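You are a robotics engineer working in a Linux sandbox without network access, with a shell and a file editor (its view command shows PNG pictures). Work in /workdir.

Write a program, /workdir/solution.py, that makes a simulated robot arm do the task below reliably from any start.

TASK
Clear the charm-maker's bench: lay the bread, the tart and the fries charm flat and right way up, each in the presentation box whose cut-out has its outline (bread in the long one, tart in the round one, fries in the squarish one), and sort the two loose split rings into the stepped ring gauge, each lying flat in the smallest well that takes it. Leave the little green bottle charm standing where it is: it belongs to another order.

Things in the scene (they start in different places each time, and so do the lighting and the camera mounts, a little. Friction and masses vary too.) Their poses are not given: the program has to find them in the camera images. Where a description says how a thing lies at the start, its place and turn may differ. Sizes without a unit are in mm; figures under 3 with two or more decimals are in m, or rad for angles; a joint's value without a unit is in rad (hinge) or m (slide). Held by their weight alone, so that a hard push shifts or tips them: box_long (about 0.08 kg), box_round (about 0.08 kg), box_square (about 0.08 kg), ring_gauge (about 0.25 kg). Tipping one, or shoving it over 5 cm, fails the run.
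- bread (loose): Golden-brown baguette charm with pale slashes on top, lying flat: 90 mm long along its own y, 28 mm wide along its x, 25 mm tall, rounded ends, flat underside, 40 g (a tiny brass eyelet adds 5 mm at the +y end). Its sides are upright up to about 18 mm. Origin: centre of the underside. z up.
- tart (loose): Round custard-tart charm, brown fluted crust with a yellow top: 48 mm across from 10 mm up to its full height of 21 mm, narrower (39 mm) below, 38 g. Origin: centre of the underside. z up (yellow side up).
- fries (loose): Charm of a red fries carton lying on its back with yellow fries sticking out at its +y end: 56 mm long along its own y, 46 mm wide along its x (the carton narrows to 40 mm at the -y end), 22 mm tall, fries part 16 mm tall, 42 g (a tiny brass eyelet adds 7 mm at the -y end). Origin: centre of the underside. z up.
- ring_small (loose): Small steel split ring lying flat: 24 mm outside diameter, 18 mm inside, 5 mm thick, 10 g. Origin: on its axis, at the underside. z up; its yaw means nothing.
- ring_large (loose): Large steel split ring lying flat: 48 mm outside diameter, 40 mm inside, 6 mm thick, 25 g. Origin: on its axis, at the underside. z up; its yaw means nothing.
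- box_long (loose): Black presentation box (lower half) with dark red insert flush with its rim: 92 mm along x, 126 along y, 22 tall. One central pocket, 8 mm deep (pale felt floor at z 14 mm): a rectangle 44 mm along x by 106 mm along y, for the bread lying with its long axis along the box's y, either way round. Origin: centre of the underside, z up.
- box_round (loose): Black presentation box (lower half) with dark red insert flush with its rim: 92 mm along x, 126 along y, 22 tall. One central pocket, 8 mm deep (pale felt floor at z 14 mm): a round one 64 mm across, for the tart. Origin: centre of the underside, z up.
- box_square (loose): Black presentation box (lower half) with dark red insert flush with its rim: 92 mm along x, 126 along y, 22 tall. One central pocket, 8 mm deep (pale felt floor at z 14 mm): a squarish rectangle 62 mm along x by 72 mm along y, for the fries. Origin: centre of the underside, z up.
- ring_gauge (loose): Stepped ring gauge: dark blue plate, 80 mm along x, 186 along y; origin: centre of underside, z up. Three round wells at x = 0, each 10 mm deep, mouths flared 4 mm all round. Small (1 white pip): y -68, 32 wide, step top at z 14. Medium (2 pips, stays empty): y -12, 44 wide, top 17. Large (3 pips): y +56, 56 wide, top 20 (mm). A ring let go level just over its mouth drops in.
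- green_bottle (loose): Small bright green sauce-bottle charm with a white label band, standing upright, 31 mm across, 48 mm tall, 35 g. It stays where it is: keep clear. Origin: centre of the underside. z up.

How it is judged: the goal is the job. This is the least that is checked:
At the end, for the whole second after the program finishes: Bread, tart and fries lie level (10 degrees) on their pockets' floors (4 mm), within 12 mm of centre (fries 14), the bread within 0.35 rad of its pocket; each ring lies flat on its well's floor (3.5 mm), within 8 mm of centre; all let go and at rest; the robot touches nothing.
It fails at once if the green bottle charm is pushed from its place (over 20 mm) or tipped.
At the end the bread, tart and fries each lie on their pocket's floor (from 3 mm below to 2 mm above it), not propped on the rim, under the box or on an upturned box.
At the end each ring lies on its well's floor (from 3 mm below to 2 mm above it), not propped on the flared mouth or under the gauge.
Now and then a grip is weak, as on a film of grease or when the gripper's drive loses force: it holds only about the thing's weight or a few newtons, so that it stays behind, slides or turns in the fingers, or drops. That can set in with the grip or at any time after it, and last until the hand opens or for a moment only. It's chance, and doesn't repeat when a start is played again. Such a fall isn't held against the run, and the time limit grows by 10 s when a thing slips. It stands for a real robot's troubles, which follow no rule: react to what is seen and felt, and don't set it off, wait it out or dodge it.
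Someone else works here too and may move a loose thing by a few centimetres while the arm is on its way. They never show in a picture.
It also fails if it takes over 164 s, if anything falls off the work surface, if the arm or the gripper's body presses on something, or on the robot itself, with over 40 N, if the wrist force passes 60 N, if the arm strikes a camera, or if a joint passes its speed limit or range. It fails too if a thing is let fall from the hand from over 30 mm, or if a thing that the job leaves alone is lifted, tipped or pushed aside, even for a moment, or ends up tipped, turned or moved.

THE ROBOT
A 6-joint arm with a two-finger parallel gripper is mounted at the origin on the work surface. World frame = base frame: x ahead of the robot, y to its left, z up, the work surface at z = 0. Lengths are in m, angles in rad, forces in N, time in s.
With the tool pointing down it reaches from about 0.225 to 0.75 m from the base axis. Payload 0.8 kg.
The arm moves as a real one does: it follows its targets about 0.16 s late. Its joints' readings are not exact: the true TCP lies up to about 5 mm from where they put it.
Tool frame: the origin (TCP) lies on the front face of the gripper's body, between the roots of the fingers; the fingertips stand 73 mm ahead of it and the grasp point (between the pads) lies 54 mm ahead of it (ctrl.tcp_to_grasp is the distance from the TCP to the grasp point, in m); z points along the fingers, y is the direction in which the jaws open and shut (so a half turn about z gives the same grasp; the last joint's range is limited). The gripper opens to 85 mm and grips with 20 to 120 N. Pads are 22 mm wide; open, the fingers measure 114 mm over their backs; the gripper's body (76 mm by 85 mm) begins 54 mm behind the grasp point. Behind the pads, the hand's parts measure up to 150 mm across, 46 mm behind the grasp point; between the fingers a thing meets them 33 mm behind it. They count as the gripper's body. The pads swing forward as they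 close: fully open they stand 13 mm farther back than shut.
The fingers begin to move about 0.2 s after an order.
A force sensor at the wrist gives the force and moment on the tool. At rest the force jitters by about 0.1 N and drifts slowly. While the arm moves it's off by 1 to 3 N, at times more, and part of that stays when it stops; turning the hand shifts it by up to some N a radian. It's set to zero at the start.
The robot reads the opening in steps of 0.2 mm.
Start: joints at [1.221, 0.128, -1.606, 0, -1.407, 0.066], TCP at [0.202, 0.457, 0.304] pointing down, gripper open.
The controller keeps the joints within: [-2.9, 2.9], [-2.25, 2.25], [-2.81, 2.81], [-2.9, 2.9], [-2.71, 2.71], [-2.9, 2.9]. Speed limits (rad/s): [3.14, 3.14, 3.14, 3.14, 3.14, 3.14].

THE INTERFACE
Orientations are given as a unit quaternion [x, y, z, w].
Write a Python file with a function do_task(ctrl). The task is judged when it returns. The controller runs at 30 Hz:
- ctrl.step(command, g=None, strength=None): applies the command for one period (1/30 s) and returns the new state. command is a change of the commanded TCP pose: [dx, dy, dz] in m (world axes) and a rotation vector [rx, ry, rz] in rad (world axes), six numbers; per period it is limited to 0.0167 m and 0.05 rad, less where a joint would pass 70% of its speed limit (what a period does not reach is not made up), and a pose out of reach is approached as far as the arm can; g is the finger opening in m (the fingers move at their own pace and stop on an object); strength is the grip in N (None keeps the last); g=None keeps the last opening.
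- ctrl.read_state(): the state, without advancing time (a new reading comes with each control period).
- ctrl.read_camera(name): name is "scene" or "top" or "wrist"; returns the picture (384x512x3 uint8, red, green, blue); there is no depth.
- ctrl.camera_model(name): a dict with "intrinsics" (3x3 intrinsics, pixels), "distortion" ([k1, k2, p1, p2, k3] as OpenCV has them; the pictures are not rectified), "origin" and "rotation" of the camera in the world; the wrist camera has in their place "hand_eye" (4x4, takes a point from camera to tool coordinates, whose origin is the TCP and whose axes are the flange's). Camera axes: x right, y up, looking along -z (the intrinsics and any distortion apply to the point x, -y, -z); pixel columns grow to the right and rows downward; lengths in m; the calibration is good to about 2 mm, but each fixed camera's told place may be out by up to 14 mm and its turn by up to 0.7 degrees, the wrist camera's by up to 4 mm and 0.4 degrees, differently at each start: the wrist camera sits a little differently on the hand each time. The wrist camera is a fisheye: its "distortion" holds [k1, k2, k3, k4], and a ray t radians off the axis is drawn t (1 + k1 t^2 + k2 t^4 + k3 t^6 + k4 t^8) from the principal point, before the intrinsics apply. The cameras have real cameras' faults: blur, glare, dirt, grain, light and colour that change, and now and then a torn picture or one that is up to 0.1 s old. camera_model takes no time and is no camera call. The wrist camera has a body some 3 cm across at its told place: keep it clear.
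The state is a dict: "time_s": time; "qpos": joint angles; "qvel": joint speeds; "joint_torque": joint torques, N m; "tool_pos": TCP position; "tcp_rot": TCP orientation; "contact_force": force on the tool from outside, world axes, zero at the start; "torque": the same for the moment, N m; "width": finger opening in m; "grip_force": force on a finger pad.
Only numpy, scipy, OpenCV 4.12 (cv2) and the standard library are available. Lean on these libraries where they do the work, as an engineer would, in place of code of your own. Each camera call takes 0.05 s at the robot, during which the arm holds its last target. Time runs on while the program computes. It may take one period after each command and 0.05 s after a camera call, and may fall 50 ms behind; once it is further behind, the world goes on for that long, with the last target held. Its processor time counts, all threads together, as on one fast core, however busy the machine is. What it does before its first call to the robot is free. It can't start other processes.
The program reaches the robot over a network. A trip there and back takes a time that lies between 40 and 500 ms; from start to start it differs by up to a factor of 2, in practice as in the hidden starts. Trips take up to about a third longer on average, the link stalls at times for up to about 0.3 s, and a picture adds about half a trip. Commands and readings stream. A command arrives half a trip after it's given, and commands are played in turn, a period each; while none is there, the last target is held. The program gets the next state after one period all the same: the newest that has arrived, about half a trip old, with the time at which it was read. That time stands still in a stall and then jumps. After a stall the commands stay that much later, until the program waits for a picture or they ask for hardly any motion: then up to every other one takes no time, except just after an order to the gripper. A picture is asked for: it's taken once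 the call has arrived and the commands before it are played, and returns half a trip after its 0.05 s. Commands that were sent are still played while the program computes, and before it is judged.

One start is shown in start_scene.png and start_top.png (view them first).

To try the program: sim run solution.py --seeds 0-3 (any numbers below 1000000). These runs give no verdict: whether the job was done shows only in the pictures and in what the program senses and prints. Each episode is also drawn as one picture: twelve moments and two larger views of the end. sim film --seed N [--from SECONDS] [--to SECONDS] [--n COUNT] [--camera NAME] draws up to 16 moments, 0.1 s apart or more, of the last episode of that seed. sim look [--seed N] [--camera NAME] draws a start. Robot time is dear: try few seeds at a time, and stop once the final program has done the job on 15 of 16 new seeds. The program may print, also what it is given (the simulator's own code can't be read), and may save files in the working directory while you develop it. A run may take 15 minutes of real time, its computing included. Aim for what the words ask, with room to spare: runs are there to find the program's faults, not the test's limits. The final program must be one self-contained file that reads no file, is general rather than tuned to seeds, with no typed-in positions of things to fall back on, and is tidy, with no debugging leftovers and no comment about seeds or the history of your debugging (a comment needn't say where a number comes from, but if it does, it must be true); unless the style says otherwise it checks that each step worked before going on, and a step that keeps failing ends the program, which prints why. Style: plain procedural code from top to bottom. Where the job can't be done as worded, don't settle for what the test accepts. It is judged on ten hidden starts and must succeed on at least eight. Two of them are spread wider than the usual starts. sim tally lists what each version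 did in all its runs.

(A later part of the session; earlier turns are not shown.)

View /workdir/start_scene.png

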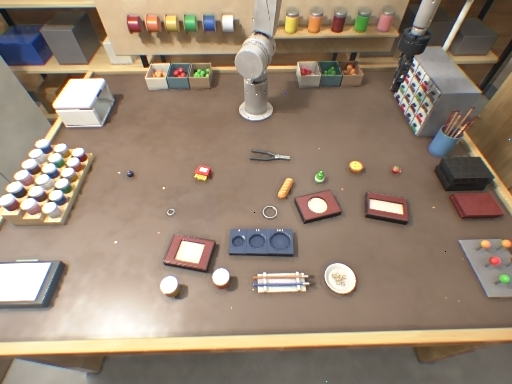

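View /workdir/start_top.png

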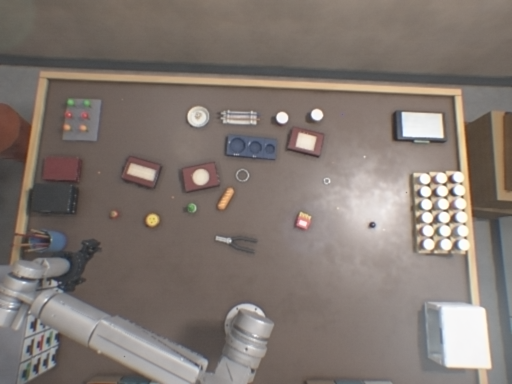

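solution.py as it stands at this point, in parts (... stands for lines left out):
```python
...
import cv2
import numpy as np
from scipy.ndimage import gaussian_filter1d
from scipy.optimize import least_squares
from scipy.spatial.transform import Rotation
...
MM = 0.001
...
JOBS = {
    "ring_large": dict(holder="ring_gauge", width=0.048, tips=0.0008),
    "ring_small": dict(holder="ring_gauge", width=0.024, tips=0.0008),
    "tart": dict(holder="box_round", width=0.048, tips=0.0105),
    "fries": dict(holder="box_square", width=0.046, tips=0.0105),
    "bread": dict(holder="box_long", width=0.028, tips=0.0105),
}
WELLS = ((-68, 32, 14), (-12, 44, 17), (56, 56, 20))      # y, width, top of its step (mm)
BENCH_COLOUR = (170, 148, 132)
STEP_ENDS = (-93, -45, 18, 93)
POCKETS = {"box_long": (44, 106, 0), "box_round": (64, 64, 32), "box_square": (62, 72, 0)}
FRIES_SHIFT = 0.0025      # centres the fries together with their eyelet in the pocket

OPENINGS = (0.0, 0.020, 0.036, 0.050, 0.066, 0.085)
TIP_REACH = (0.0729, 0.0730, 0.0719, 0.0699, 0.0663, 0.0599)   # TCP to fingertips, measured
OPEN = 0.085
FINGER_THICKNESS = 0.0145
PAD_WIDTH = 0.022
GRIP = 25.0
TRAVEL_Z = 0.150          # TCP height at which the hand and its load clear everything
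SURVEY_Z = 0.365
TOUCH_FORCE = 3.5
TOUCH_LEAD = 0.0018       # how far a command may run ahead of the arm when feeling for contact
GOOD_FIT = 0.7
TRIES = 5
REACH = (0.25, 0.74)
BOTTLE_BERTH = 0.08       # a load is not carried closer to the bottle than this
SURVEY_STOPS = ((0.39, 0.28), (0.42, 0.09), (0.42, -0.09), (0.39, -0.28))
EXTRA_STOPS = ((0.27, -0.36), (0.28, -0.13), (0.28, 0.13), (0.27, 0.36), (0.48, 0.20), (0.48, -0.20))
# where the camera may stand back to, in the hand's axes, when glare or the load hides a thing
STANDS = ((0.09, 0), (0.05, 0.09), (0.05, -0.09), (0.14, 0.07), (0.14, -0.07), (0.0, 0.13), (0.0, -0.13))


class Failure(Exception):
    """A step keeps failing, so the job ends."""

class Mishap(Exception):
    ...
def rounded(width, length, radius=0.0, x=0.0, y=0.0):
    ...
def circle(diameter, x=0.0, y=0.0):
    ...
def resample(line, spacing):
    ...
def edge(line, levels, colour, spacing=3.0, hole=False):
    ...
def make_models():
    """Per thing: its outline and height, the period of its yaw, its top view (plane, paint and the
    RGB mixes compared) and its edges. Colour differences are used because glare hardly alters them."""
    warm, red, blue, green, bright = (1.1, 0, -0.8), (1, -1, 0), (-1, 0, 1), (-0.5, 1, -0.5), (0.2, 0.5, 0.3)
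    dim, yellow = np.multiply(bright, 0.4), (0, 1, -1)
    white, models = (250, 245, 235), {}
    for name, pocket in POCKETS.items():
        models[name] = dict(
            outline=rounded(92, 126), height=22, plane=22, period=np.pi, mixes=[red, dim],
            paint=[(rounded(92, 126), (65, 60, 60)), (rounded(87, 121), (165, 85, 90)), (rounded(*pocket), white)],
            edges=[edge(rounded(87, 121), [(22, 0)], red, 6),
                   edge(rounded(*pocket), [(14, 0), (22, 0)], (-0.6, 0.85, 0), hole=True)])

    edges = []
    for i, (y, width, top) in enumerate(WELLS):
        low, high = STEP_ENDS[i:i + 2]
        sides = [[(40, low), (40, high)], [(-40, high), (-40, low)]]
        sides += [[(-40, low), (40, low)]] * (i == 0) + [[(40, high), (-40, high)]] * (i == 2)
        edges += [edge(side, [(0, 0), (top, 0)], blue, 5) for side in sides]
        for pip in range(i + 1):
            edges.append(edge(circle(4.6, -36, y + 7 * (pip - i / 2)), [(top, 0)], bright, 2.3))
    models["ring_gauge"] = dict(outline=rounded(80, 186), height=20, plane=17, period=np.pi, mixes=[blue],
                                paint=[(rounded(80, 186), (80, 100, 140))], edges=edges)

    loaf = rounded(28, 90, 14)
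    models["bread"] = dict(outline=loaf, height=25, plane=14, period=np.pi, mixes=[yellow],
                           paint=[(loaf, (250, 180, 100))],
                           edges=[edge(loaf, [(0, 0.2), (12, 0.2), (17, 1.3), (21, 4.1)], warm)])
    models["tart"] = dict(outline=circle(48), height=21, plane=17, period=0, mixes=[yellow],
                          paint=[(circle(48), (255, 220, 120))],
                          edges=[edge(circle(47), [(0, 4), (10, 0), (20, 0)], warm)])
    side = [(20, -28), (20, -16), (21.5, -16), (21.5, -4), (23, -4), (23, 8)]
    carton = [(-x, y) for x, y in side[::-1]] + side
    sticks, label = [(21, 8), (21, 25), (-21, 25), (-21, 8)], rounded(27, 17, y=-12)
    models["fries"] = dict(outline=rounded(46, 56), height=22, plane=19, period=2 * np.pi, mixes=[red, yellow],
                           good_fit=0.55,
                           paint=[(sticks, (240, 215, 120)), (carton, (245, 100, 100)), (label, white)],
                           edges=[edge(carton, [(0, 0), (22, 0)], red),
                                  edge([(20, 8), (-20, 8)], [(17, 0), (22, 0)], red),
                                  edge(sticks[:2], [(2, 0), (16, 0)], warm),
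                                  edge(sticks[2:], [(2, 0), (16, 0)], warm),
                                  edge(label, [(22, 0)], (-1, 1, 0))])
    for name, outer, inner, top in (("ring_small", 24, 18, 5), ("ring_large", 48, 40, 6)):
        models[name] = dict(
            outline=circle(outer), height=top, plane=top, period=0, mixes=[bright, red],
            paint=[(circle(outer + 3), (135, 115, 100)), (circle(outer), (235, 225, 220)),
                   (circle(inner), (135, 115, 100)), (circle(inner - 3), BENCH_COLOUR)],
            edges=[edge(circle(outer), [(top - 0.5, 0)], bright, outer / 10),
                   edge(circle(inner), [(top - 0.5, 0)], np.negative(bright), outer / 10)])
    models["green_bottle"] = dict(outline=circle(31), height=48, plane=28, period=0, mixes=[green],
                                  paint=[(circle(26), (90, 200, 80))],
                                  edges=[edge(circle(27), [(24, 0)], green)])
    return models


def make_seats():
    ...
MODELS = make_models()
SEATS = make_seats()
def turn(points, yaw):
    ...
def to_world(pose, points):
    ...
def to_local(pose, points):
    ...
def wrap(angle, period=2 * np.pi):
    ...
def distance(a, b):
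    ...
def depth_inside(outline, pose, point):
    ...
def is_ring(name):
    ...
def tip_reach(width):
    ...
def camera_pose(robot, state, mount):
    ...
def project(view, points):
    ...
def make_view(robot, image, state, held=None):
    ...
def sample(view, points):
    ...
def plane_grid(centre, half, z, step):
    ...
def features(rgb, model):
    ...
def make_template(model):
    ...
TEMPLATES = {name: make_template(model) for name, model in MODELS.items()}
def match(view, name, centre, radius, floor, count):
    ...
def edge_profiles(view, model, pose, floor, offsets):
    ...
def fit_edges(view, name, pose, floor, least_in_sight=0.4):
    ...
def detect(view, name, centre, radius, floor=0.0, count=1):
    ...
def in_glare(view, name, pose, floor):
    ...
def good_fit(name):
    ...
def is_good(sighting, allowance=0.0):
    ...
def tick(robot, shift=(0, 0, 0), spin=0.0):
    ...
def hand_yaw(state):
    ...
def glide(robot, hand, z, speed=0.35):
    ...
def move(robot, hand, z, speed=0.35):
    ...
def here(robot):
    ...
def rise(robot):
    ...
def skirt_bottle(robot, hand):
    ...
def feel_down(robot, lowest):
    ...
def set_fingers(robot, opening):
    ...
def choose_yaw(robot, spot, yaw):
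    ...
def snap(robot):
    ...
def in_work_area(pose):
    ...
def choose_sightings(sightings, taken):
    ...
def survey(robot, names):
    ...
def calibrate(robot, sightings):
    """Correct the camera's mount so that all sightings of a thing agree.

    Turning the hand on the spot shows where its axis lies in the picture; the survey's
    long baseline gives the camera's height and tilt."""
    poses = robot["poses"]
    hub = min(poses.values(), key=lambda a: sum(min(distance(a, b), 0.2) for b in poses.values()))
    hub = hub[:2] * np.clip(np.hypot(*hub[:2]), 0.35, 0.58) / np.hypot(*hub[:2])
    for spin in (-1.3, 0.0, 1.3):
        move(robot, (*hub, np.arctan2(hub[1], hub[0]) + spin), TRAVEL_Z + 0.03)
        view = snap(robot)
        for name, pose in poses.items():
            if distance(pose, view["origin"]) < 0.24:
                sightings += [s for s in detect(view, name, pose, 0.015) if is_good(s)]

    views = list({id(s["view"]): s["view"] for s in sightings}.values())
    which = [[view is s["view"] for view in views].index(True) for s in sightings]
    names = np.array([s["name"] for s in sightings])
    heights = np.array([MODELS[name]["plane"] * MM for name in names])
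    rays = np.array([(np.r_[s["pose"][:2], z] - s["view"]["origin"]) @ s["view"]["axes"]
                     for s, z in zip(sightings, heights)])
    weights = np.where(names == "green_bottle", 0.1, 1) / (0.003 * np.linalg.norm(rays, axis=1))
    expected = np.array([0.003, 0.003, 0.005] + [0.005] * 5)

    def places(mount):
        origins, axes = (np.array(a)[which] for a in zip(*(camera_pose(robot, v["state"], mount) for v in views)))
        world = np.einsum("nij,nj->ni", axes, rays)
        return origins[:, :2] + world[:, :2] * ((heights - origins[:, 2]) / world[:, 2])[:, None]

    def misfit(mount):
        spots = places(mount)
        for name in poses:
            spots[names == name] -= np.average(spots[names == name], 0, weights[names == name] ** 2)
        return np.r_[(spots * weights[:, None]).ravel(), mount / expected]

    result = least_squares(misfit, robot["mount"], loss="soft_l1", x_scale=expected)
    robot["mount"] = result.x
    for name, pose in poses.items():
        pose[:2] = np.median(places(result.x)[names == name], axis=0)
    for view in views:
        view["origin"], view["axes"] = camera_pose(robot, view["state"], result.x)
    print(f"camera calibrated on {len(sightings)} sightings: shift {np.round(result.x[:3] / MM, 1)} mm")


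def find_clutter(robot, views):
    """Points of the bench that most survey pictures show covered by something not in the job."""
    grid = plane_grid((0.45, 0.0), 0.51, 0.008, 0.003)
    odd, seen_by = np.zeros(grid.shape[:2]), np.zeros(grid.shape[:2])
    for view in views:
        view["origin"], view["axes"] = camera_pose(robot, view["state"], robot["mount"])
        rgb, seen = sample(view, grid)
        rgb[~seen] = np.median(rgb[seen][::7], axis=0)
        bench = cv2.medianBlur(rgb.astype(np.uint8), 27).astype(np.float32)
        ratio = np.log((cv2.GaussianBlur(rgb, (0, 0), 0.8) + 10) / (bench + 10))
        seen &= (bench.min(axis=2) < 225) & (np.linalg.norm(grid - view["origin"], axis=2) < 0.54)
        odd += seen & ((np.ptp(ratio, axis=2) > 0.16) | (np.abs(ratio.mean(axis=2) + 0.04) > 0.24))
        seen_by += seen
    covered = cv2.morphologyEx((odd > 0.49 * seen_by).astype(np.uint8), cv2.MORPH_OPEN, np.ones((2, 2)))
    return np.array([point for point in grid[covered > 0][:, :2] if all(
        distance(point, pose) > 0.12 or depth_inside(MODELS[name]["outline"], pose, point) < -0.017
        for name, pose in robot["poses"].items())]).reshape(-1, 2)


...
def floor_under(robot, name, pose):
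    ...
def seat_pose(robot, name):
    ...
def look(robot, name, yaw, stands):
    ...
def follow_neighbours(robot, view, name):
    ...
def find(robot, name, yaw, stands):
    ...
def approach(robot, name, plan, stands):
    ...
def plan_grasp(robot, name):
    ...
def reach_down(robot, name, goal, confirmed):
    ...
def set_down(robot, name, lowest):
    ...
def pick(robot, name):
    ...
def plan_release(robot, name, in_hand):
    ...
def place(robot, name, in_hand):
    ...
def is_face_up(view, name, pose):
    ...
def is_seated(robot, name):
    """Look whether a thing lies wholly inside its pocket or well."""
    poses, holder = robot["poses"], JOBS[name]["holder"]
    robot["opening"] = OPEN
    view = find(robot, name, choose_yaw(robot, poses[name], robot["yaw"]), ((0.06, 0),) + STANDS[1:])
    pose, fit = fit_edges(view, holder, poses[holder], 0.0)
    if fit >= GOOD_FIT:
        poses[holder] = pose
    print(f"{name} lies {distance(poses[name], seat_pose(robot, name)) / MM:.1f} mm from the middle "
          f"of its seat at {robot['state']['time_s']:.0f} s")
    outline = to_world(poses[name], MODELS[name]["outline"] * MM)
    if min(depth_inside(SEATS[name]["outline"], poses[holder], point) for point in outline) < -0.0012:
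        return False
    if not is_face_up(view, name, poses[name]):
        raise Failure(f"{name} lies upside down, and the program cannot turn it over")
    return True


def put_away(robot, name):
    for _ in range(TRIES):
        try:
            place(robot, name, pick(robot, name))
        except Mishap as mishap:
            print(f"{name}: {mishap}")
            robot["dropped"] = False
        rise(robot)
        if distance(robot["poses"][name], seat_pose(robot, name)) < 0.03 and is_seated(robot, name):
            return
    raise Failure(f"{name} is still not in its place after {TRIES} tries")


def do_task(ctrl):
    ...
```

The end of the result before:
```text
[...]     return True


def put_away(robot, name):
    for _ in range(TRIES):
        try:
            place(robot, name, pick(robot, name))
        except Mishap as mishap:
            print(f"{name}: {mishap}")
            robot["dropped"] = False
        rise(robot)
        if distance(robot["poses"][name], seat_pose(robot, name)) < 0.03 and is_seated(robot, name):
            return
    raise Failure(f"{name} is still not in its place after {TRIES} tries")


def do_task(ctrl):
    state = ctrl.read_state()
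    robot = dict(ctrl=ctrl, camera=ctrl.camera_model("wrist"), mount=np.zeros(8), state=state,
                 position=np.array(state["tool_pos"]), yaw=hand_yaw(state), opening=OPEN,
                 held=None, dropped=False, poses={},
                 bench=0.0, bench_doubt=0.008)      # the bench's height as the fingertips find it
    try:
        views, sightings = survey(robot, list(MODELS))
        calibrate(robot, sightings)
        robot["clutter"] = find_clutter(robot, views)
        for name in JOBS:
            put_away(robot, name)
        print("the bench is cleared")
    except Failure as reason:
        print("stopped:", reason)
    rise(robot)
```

```bash
cd /workdir; python3 - <<'E'
s=open('solution.py').read()
def rep(a,b):
    global s
    assert s.count(a)==1,(s.count(a),a); s=s.replace(a,b)
rep('''    for view in views:
        view["origin"], view["axes"] = camera_pose(robot, view["state"], result.x)
''','')
rep("# a load is not carried closer to the bottle than this","# how wide a load swerves around the bottle")
rep("for i, (y, width, top) in enumerate(WELLS)","for i, (y, _, top) in enumerate(WELLS)")
rep("< -0.0012:","< -0.0018:")
rep('''BENCH_COLOUR = (170, 148, 132)
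STEP_ENDS = (-93, -45, 18, 93)
POCKETS = {"box_long": (44, 106, 0), "box_round": (64, 64, 32), "box_square": (62, 72, 0)}
''','''STEP_ENDS = (-93, -45, 18, 93)                            # y at which the gauge's steps begin and end (mm)
# width, length and corner radius of each box's pocket (mm)
POCKETS = {"box_long": (44, 106, 0), "box_round": (64, 64, 32), "box_square": (62, 72, 0)}
BENCH_COLOUR = (170, 148, 132)
''')
rep("GOOD_FIT = 0.7\n","GOOD_FIT = 0.7            # share of a thing's edges that must agree with the picture\n")
rep("# where the camera may stand back to, in the hand's axes, when glare or the load hides a thing","# viewpoints tried in turn against glare: where the thing lies relative to the hand")
rep("def put_away(robot, name):\n",'def put_away(robot, name):\n    """Pick, place and check one thing, starting afresh after a mishap."""\n')
open('solution.py','w').write(s)
E
sed -n 305,560p solution.py; sim run solution.py --seeds 100-103
```

```text
        for _ in range(count):
            _, likeness, _, cell = cv2.minMaxLoc(scores)
            peaks.append((likeness, np.r_[to_world(np.r_[centre[:2], yaw], np.subtract(cell, reach) * step), yaw]))
            cv2.circle(scores, cell, int(0.03 / step), 0, -1)
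    found = []
    for likeness, pose in sorted(peaks, key=lambda peak: -peak[0]):
        if likeness > 0.35 and all(distance(pose, other) > 0.03 for _, other in found):
            found.append((likeness, pose))
    return found[:count]


def edge_profiles(view, model, pose, floor, offsets):
    """For each edge point in sight: its place and normal, and the colour's fall across it."""
    points, normals, colours = [], [], []
    for line in model["edges"]:
        slices = np.dstack([to_world(pose, line["slices"][..., :2]), line["slices"][..., 2] + floor])
        normal, rays = turn(line["normals"], pose[2]), slices - view["origin"]
        outward = (rays[..., :2] * normal).sum(axis=2) / -rays[..., 2]
        level = outward.argmin(axis=0) if line["hole"] else outward.argmax(axis=0)
        points.append(slices[level, np.arange(len(level))])
        normals.append(normal)
        colours.append(np.tile(line["colour"], (len(level), 1)))
    points, normals, colours = np.vstack(points), np.vstack(normals), np.vstack(colours)
    across = points[:, None] + offsets[:, None] * np.c_[normals, np.zeros(len(normals))][:, None]
    along = np.c_[-normals[:, 1], normals[:, 0], np.zeros(len(normals))][:, None] * 0.8 * MM
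    strips = [sample(view, across + k * along) for k in (-1, 0, 1)]
    profile = (sum(rgb for rgb, _ in strips) / 3 * colours[:, None]).sum(axis=2)
    fall, seen = -gaussian_filter1d(profile, 1.5, axis=1, order=1), strips[1][1]
    fall[~cv2.erode(seen.astype(np.uint8), np.ones((1, 7))).astype(bool)] = 0
    in_sight = seen[:, np.abs(offsets) < 2.1 * MM].all(axis=1)
    return points[in_sight, :2], normals[in_sight], fall[in_sight], in_sight.mean()


def fit_edges(view, name, pose, floor, least_in_sight=0.4):
    """Refine a rough pose on the thing's edges; returns it with the share of edges that agree."""
    model, pose, offsets = MODELS[name], np.array(pose, float), np.arange(-32, 33) * 0.5 * MM
    for stage in range(4):
        points, normals, fall, in_sight = edge_profiles(view, model, pose, floor, offsets)
        if in_sight < least_in_sight:
            return pose, 0.0
        arms = points - pose[:2]
        motion = np.c_[normals, (arms[:, 0] * normals[:, 1] - arms[:, 1] * normals[:, 0]) * bool(model["period"])]
        rows = np.arange(len(points))
        if stage < 2:
            shifts, turns = np.arange(-5, 6) * MM, np.arange(-8, 9) * 0.02 if model["period"] else [0]
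            trials = np.array(np.meshgrid(shifts, shifts, turns)).reshape(3, -1).T
            columns = np.clip(np.round(trials @ motion.T / (0.5 * MM)).astype(int) + 32, 0, 64)
            strength = np.maximum(fall, 0) / (np.abs(fall).max(axis=1, keepdims=True) + 2)
            pose += trials[strength[rows, columns].sum(axis=1).argmax()]
            continue
        peak = 27 + fall[:, 27:38].argmax(axis=1)
        left, top, right = (fall[rows, peak + k] for k in (-1, 0, 1))
        sharp = (top > 2.0) & (top >= left) & (top >= right)
        if sharp.sum() < 8:
            return pose, 0.0
        error = offsets[peak] + 0.25 * MM * (right - left) / np.maximum(2 * top - left - right, 1e-6)
        change = least_squares(lambda d: np.r_[motion[sharp] @ d - error[sharp], 0.05 * d[:2], 0.002 * d[2]] / MM,
                               np.zeros(3), loss="cauchy", f_scale=0.7, x_scale=(MM, MM, 0.02), max_nfev=6).x
        pose += change
    pixel = np.linalg.norm(view["origin"] - (*pose[:2], floor)) / view["intrinsics"][0, 0]
    return pose, float(np.mean(sharp & (np.abs(motion @ change - error) < 0.6 * MM + 0.6 * pixel)))


def detect(view, name, centre, radius, floor=0.0, count=1):
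    """Sightings of a thing near `centre`, best first."""
    sightings = []
    for likeness, rough in match(view, name, centre, radius, floor, count):
        pose, fit = fit_edges(view, name, rough, floor)
        if name == "ring_gauge":      # only its pips tell its ends apart, and they must do so clearly
            ways = (pose, fit), fit_edges(view, name, rough + (0, 0, np.pi), floor)
            (_, worse), (pose, fit) = sorted(ways, key=lambda way: way[1])
            fit = fit if fit > worse + 0.08 else min(fit, GOOD_FIT - 0.05)
        sightings.append(dict(name=name, view=view, pose=pose, fit=fit, likeness=likeness, score=fit * likeness))
    return sorted(sightings, key=lambda s: -s["score"])


def in_glare(view, name, pose, floor):
    """Whether the surface around a thing is so bright in this picture that the thing is washed out."""
    around = to_world(pose, resample(MODELS[name]["outline"], 4)[0] * 1.15 * MM)
    rgb, seen = sample(view, np.c_[around, np.full(len(around), floor)][None])
    return np.sum(rgb[seen].min(axis=1) > 235) > 0.4 * seen.sum()


def good_fit(name):
    return MODELS[name].get("good_fit", GOOD_FIT)


def is_good(sighting, allowance=0.0):
    return sighting["fit"] >= good_fit(sighting["name"]) - allowance and sighting["likeness"] >= 0.45


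# ---------------------------------------------------------------- moving

def tick(robot, shift=(0, 0, 0), spin=0.0):
    """One control period. Notes where the load was lost if the fingers close past it."""
    state = robot["state"] = robot["ctrl"].step([*shift, 0, 0, spin], robot["opening"], GRIP)
    robot["position"] = robot["position"] + shift
    robot["yaw"] += spin
    if robot["held"] and state["width"] < JOBS[robot["held"]]["width"] - 0.009:
        robot["poses"][robot["held"]][:2] = state["tool_pos"][:2]
        robot["held"], robot["dropped"] = None, True
    return state


def hand_yaw(state):
    x_axis = Rotation.from_quat(state["tcp_rot"]).apply([1, 0, 0])
    return np.arctan2(x_axis[1], x_axis[0])


def glide(robot, hand, z, speed=0.35):
    """Send the hand smoothly to a pose and TCP height, without waiting for it to arrive."""
    shift, spin = np.r_[hand[:2], z] - robot["position"], hand[2] - robot["yaw"]
    length = np.linalg.norm(shift)
    seconds = max(1.5 * length / speed, np.sqrt(6 * length / 1.8), 1.5 * abs(spin) / 1.4, np.sqrt(abs(spin)))
    phase = np.linspace(0, 1, int(seconds * 30) + 2)
    for share in np.diff(phase * phase * (3 - 2 * phase)):
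        tick(robot, shift * share, spin * share)


def move(robot, hand, z, speed=0.35):
    """Move to a pose and TCP height and wait until the arm stands there."""
    for _ in range(3):
        glide(robot, hand, z, speed)
        for _ in range(40):
            state = tick(robot)
            if robot["dropped"]:
                raise Mishap("it slipped out of the fingers")
            yaw_error = wrap(hand_yaw(state) - robot["yaw"])
            if np.linalg.norm(state["tool_pos"] - robot["position"]) < 0.0006 and abs(yaw_error) < 0.004:
                return
        robot["position"] = np.array(state["tool_pos"])
        robot["yaw"] += yaw_error
    raise Failure(f"the arm does not reach {np.round(hand, 3)} at height {z:.3f}")


def here(robot):
    return np.r_[robot["position"][:2], robot["yaw"]]


def rise(robot):
    if robot["position"][2] < TRAVEL_Z - MM:
        glide(robot, here(robot), TRAVEL_Z, 0.2)


def skirt_bottle(robot, hand):
    """Swerve if the straight way to `hand` would take the load over the bottle."""
    start, bottle = here(robot), robot["poses"]["green_bottle"][:2]
    way = hand - start
    share = (bottle - start[:2]) @ way[:2] / (way[:2] @ way[:2] + 1e-9)
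    nearest = start + share * way
    gap = distance(nearest, bottle)
    if 0 < share < 1 and gap < 0.8 * min(BOTTLE_BERTH, distance(start, bottle), distance(hand, bottle)):
        nearest[:2] = bottle + (nearest[:2] - bottle) / gap * BOTTLE_BERTH
        glide(robot, nearest, TRAVEL_Z)


def feel_down(robot, lowest):
    """Creep down until something is touched, then ease off. Returns the TCP height of the touch or None.

    Commands stay just ahead of the arm's readings, so a slow link cannot build up force."""
    rest = np.median([tick(robot)["contact_force"][2] for _ in range(5)])
    for _ in range(600):
        state = robot["state"]
        z = state["tool_pos"][2]
        if state["contact_force"][2] - rest > TOUCH_FORCE:
            tick(robot, (0, 0, z + 0.0006 - robot["position"][2]))
            return z
        if z < lowest + 0.0004:
            return None
        goal = max(robot["position"][2] - 0.0004, z - TOUCH_LEAD, lowest)
        tick(robot, (0, 0, goal - robot["position"][2]))
    raise Failure("the arm does not follow on the way down")


def set_fingers(robot, opening):
    """Order an opening and wait until the fingers have reached it or stopped on something."""
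    robot["opening"], widths = opening, []
    for _ in range(60):
        state = tick(robot)
        widths.append(state["width"])
        pressing = opening < state["width"] and state["grip_force"] > 0.5 * GRIP
        if abs(state["width"] - opening) < 0.0006 or (pressing and len(widths) > 12 and np.ptp(widths[-5:]) < 0.0003):
            break
    return state


def choose_yaw(robot, spot, yaw):
    """Of the two hand yaws that make the same grasp, the nearer one that suits the wrist."""
    bearing = np.arctan2(spot[1], spot[0])
    options = bearing + wrap(yaw - bearing, np.pi) + np.array([-np.pi, 0, np.pi])
    return min(options[np.abs(options - bearing) < 2.1], key=lambda option: abs(option - robot["yaw"]))


def snap(robot):
    image = robot["ctrl"].read_camera("wrist")
    return make_view(robot, image, tick(robot), robot["held"])


# ---------------------------------------------------------------- survey and calibration

def in_work_area(pose):
    """Within reach, and short of the trays and stacks at the bench's ends."""
    return np.hypot(*pose[:2]) < REACH[1] + 0.06 and abs(pose[1]) < 0.53


def choose_sightings(sightings, taken):
    """For each thing the sighting that others best agree with; no two things share a spot."""
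    for s in sightings:
        s["peers"] = [t for t in sightings if t["name"] == s["name"] and distance(s["pose"], t["pose"]) < 0.025]
    chosen = {}
    for s in sorted(sightings, key=lambda s: -s["score"] - 0.15 * sum(t["score"] for t in s["peers"])):
        spots = taken + [t["pose"] for t in chosen.values()]
        if s["name"] not in chosen and all(distance(s["pose"], spot) > 0.025 for spot in spots):
            chosen[s["name"]] = s
    return chosen


def survey(robot, names):
    """Fly over the bench until all the named things are found. Returns the views and the sightings."""
    sightings, views, wanted = [], [], names
    taken = [robot["poses"][name] for name in JOBS if name not in names]
    for x, y in SURVEY_STOPS + EXTRA_STOPS:
        rise(robot)
        move(robot, (x, y, 0.0), SURVEY_Z)
        views.append(snap(robot))
        for name in wanted:
            found = detect(views[-1], name, views[-1]["origin"] + (0.02, 0, 0), 0.29, count=2)
            sightings += [s for s in found if is_good(s, 0.12) and in_work_area(s["pose"])]
        chosen = choose_sightings(sightings, taken)
        if len(views) >= len(SURVEY_STOPS):
            wanted = [name for name in names if name not in chosen or not is_good(chosen[name])]
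            if not wanted:
                break
    if len(chosen) < len(names):
        raise Failure("cannot find " + ", ".join(name for name in names if name not in chosen))
    robot["poses"].update({name: s["pose"].copy() for name, s in chosen.items()})
    return views, [peer for s in chosen.values() for peer in s["peers"]]


def calibrate(robot, sightings):
    """Correct the camera's mount so that all sightings of a thing agree.

    Turning the hand on the spot shows where its axis lies in the picture; the survey's
    long baseline gives the camera's height and tilt."""
    poses = robot["poses"]
    hub = min(poses.values(), key=lambda a: sum(min(distance(a, b), 0.2) for b in poses.values()))
    hub = hub[:2] * np.clip(np.hypot(*hub[:2]), 0.35, 0.58) / np.hypot(*hub[:2])
    for spin in (-1.3, 0.0, 1.3):
        move(robot, (*hub, np.arctan2(hub[1], hub[0]) + spin), TRAVEL_Z + 0.03)
        view = snap(robot)
        for name, pose in poses.items():
            if distance(pose, view["origin"]) < 0.24:
                sightings += [s for s in detect(view, name, pose, 0.015) if is_good(s)]

    views = list({id(s["view"]): s["view"] for s in sightings}.values())
    which = [[view is s["view"] for view in views].index(True) for s in sightings]
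seed 100: ran (107.94 s, 2.96 s of it while the program computed)
  peaks (forces smoothed over 0.04 s; joint_speed as a share of its limit): {'wrist_N': 15.86, 'joint_speed': 0.62}
  printed:
    camera calibrated on 31 sightings: shift [4.5 0.4 1.5] mm
    ring_large lies 1.6 mm from the middle of its seat at 40 s
    ring_small lies 0.1 mm from the middle of its seat at 56 s
    tart lies 1.1 mm from the middle of its seat at 74 s
    fries lies 2.4 mm from the middle of its seat at 90 s
    bread lies 1.3 mm from the middle of its seat at 107 s
    the bench is cleared
seed 101: ran (102.37 s, 2.98 s of it while the program computed)
  peaks (forces smoothed over 0.04 s; joint_speed as a share of its limit): {'wrist_N': 10.71, 'joint_speed': 0.52}
  printed:
    camera calibrated on 33 sightings: shift [ 4.1 -0.5  2.7] mm
    ring_large lies 1.2 mm from the middle of its seat at 35 s
    ring_small lies 3.1 mm from the middle of its seat at 53 s
    tart lies 0.3 mm from the middle of its seat at 68 s
    fries lies 1.6 mm from the middle of its seat at 84 s
    bread lies 0.5 mm from the middle of its seat at 101 s
    the bench is cleared
seed 102: ran (110.19 s, 2.77 s of it while the program computed)
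  peaks (forces smoothed over 0.04 s; joint_speed as a share of its limit): {'wrist_N': 16.18, 'joint_speed': 0.51}; upsets: ['bread was moved 26 mm at 16.8 s']
  printed:
    camera calibrated on 29 sightings: shift [ 1.   0.2 -2.9] mm
    ring_large: it slipped out of the fingers
    ring_large lies 1.1 mm from the middle of its seat at 45 s
    ring_small lies 0.9 mm from the middle of its seat at 59 s
    tart lies 0.2 mm from the middle of its seat at 77 s
    fries lies 2.5 mm from the middle of its seat at 91 s
    bread lies 0.8 mm from the middle of its seat at 109 s
    the bench is cleared
seed 103: ran (104.83 s, 3.07 s of it while the program computed)
  peaks (forces smoothed over 0.04 s; joint_speed as a share of its limit): {'wrist_N': 11.34, 'joint_speed': 0.43}; upsets: ['bread was moved 18 mm at 22.2 s']
  printed:
    camera calibrated on 35 sightings: shift [ 3.7 -1.7  0.6] mm
    ring_large lies 1.4 mm from the middle of its seat at 40 s
    ring_small lies 2.9 mm from the middle of its seat at 58 s
    tart lies 0.4 mm from the middle of its seat at 73 s
    fries lies 2.9 mm from the middle of its seat at 88 s
    bread lies 1.5 mm from the middle of its seat at 103 s
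    the bench is cleared
seed 100 drawn, picture: /workdir/pics/film_23_100.png
seed 101 drawn, picture: /workdir/pics/film_23_101.png
seed 102 drawn, picture: /workdir/pics/film_23_102.png
seed 103 drawn, picture: /workdir/pics/film_23_103.png
4 run
```

```bash
cd /workdir; sim run solution.py --seeds 104-107; cat > ends.py <<'E'
import cv2,numpy as np,glob,sys,os
t=[]
for s in sys.argv[1:]:
    f=max(glob.glob(f'pics/film_*_{s}.png'),key=os.path.getmtime); im=cv2.imread(f)[675:]
    im=np.hstack([cv2.resize(im[:300,150:450],(400,400)),cv2.resize(im[80:300,700:1100],(600,400),interpolation=cv2.INTER_CUBIC)]); cv2.putText(im,s,(5,390),0,1,(0,255,255),2); t.append(im)
cv2.imwrite('m.png',np.vstack([np.hstack(t[i:i+2]) for i in range(0,len(t),2)]))
E
python3 ends.py 100 101 102 103 104 105 106 107
```

View /workdir/m.png

```text
seed 104: ran (114.07 s, 3.3 s of it while the program computed)
  peaks (forces smoothed over 0.04 s; joint_speed as a share of its limit): {'wrist_N': 14.94, 'joint_speed': 0.56}
  printed:
    camera calibrated on 29 sightings: shift [4.4 0.6 2.7] mm
    ring_large lies 1.1 mm from the middle of its seat at 41 s
    ring_small lies 2.3 mm from the middle of its seat at 65 s
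    tart lies 1.7 mm from the middle of its seat at 83 s
    fries lies 3.0 mm from the middle of its seat at 97 s
    bread lies 0.8 mm from the middle of its seat at 113 s
    the bench is cleared
seed 105: ran (106.87 s, 3.28 s of it while the program computed)
  peaks (forces smoothed over 0.04 s; joint_speed as a share of its limit): {'wrist_N': 15.54, 'joint_speed': 0.52}; upsets: ['bread was moved 29 mm at 27.6 s']
  printed:
    camera calibrated on 27 sightings: shift [ 0.8 -3.3  1.9] mm
    ring_large lies 1.4 mm from the middle of its seat at 37 s
    ring_small lies 1.3 mm from the middle of its seat at 56 s
    tart lies 0.6 mm from the middle of its seat at 70 s
    fries lies 2.3 mm from the middle of its seat at 87 s
    bread lies 0.6 mm from the middle of its seat at 105 s
    the bench is cleared
seed 106: ran (111.58 s, 3.41 s of it while the program computed)
  peaks (forces smoothed over 0.04 s; joint_speed as a share of its limit): {'wrist_N': 15.7, 'joint_speed': 0.43}
  printed:
    camera calibrated on 32 sightings: shift [ 1.8 -0.7  2.6] mm
    ring_large lies 1.1 mm from the middle of its seat at 44 s
    ring_small lies 0.9 mm from the middle of its seat at 65 s
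    tart lies 0.4 mm from the middle of its seat at 79 s
    fries lies 2.3 mm from the middle of its seat at 96 s
    bread lies 0.8 mm from the middle of its seat at 110 s
    the bench is cleared
seed 107: ran (21.54 s, 2.88 s of it while the program computed)
  peaks (forces smoothed over 0.04 s; joint_speed as a share of its limit): {'wrist_N': 1.83, 'joint_speed': 0.38}
  printed:
    stopped: cannot find ring_large
seed 104 drawn, picture: /workdir/pics/film_27_104.png
seed 105 drawn, picture: /workdir/pics/film_27_105.png
seed 106 drawn, picture: /workdir/pics/film_27_106.png
seed 107 drawn, picture: /workdir/pics/film_27_107.png
4 run
```

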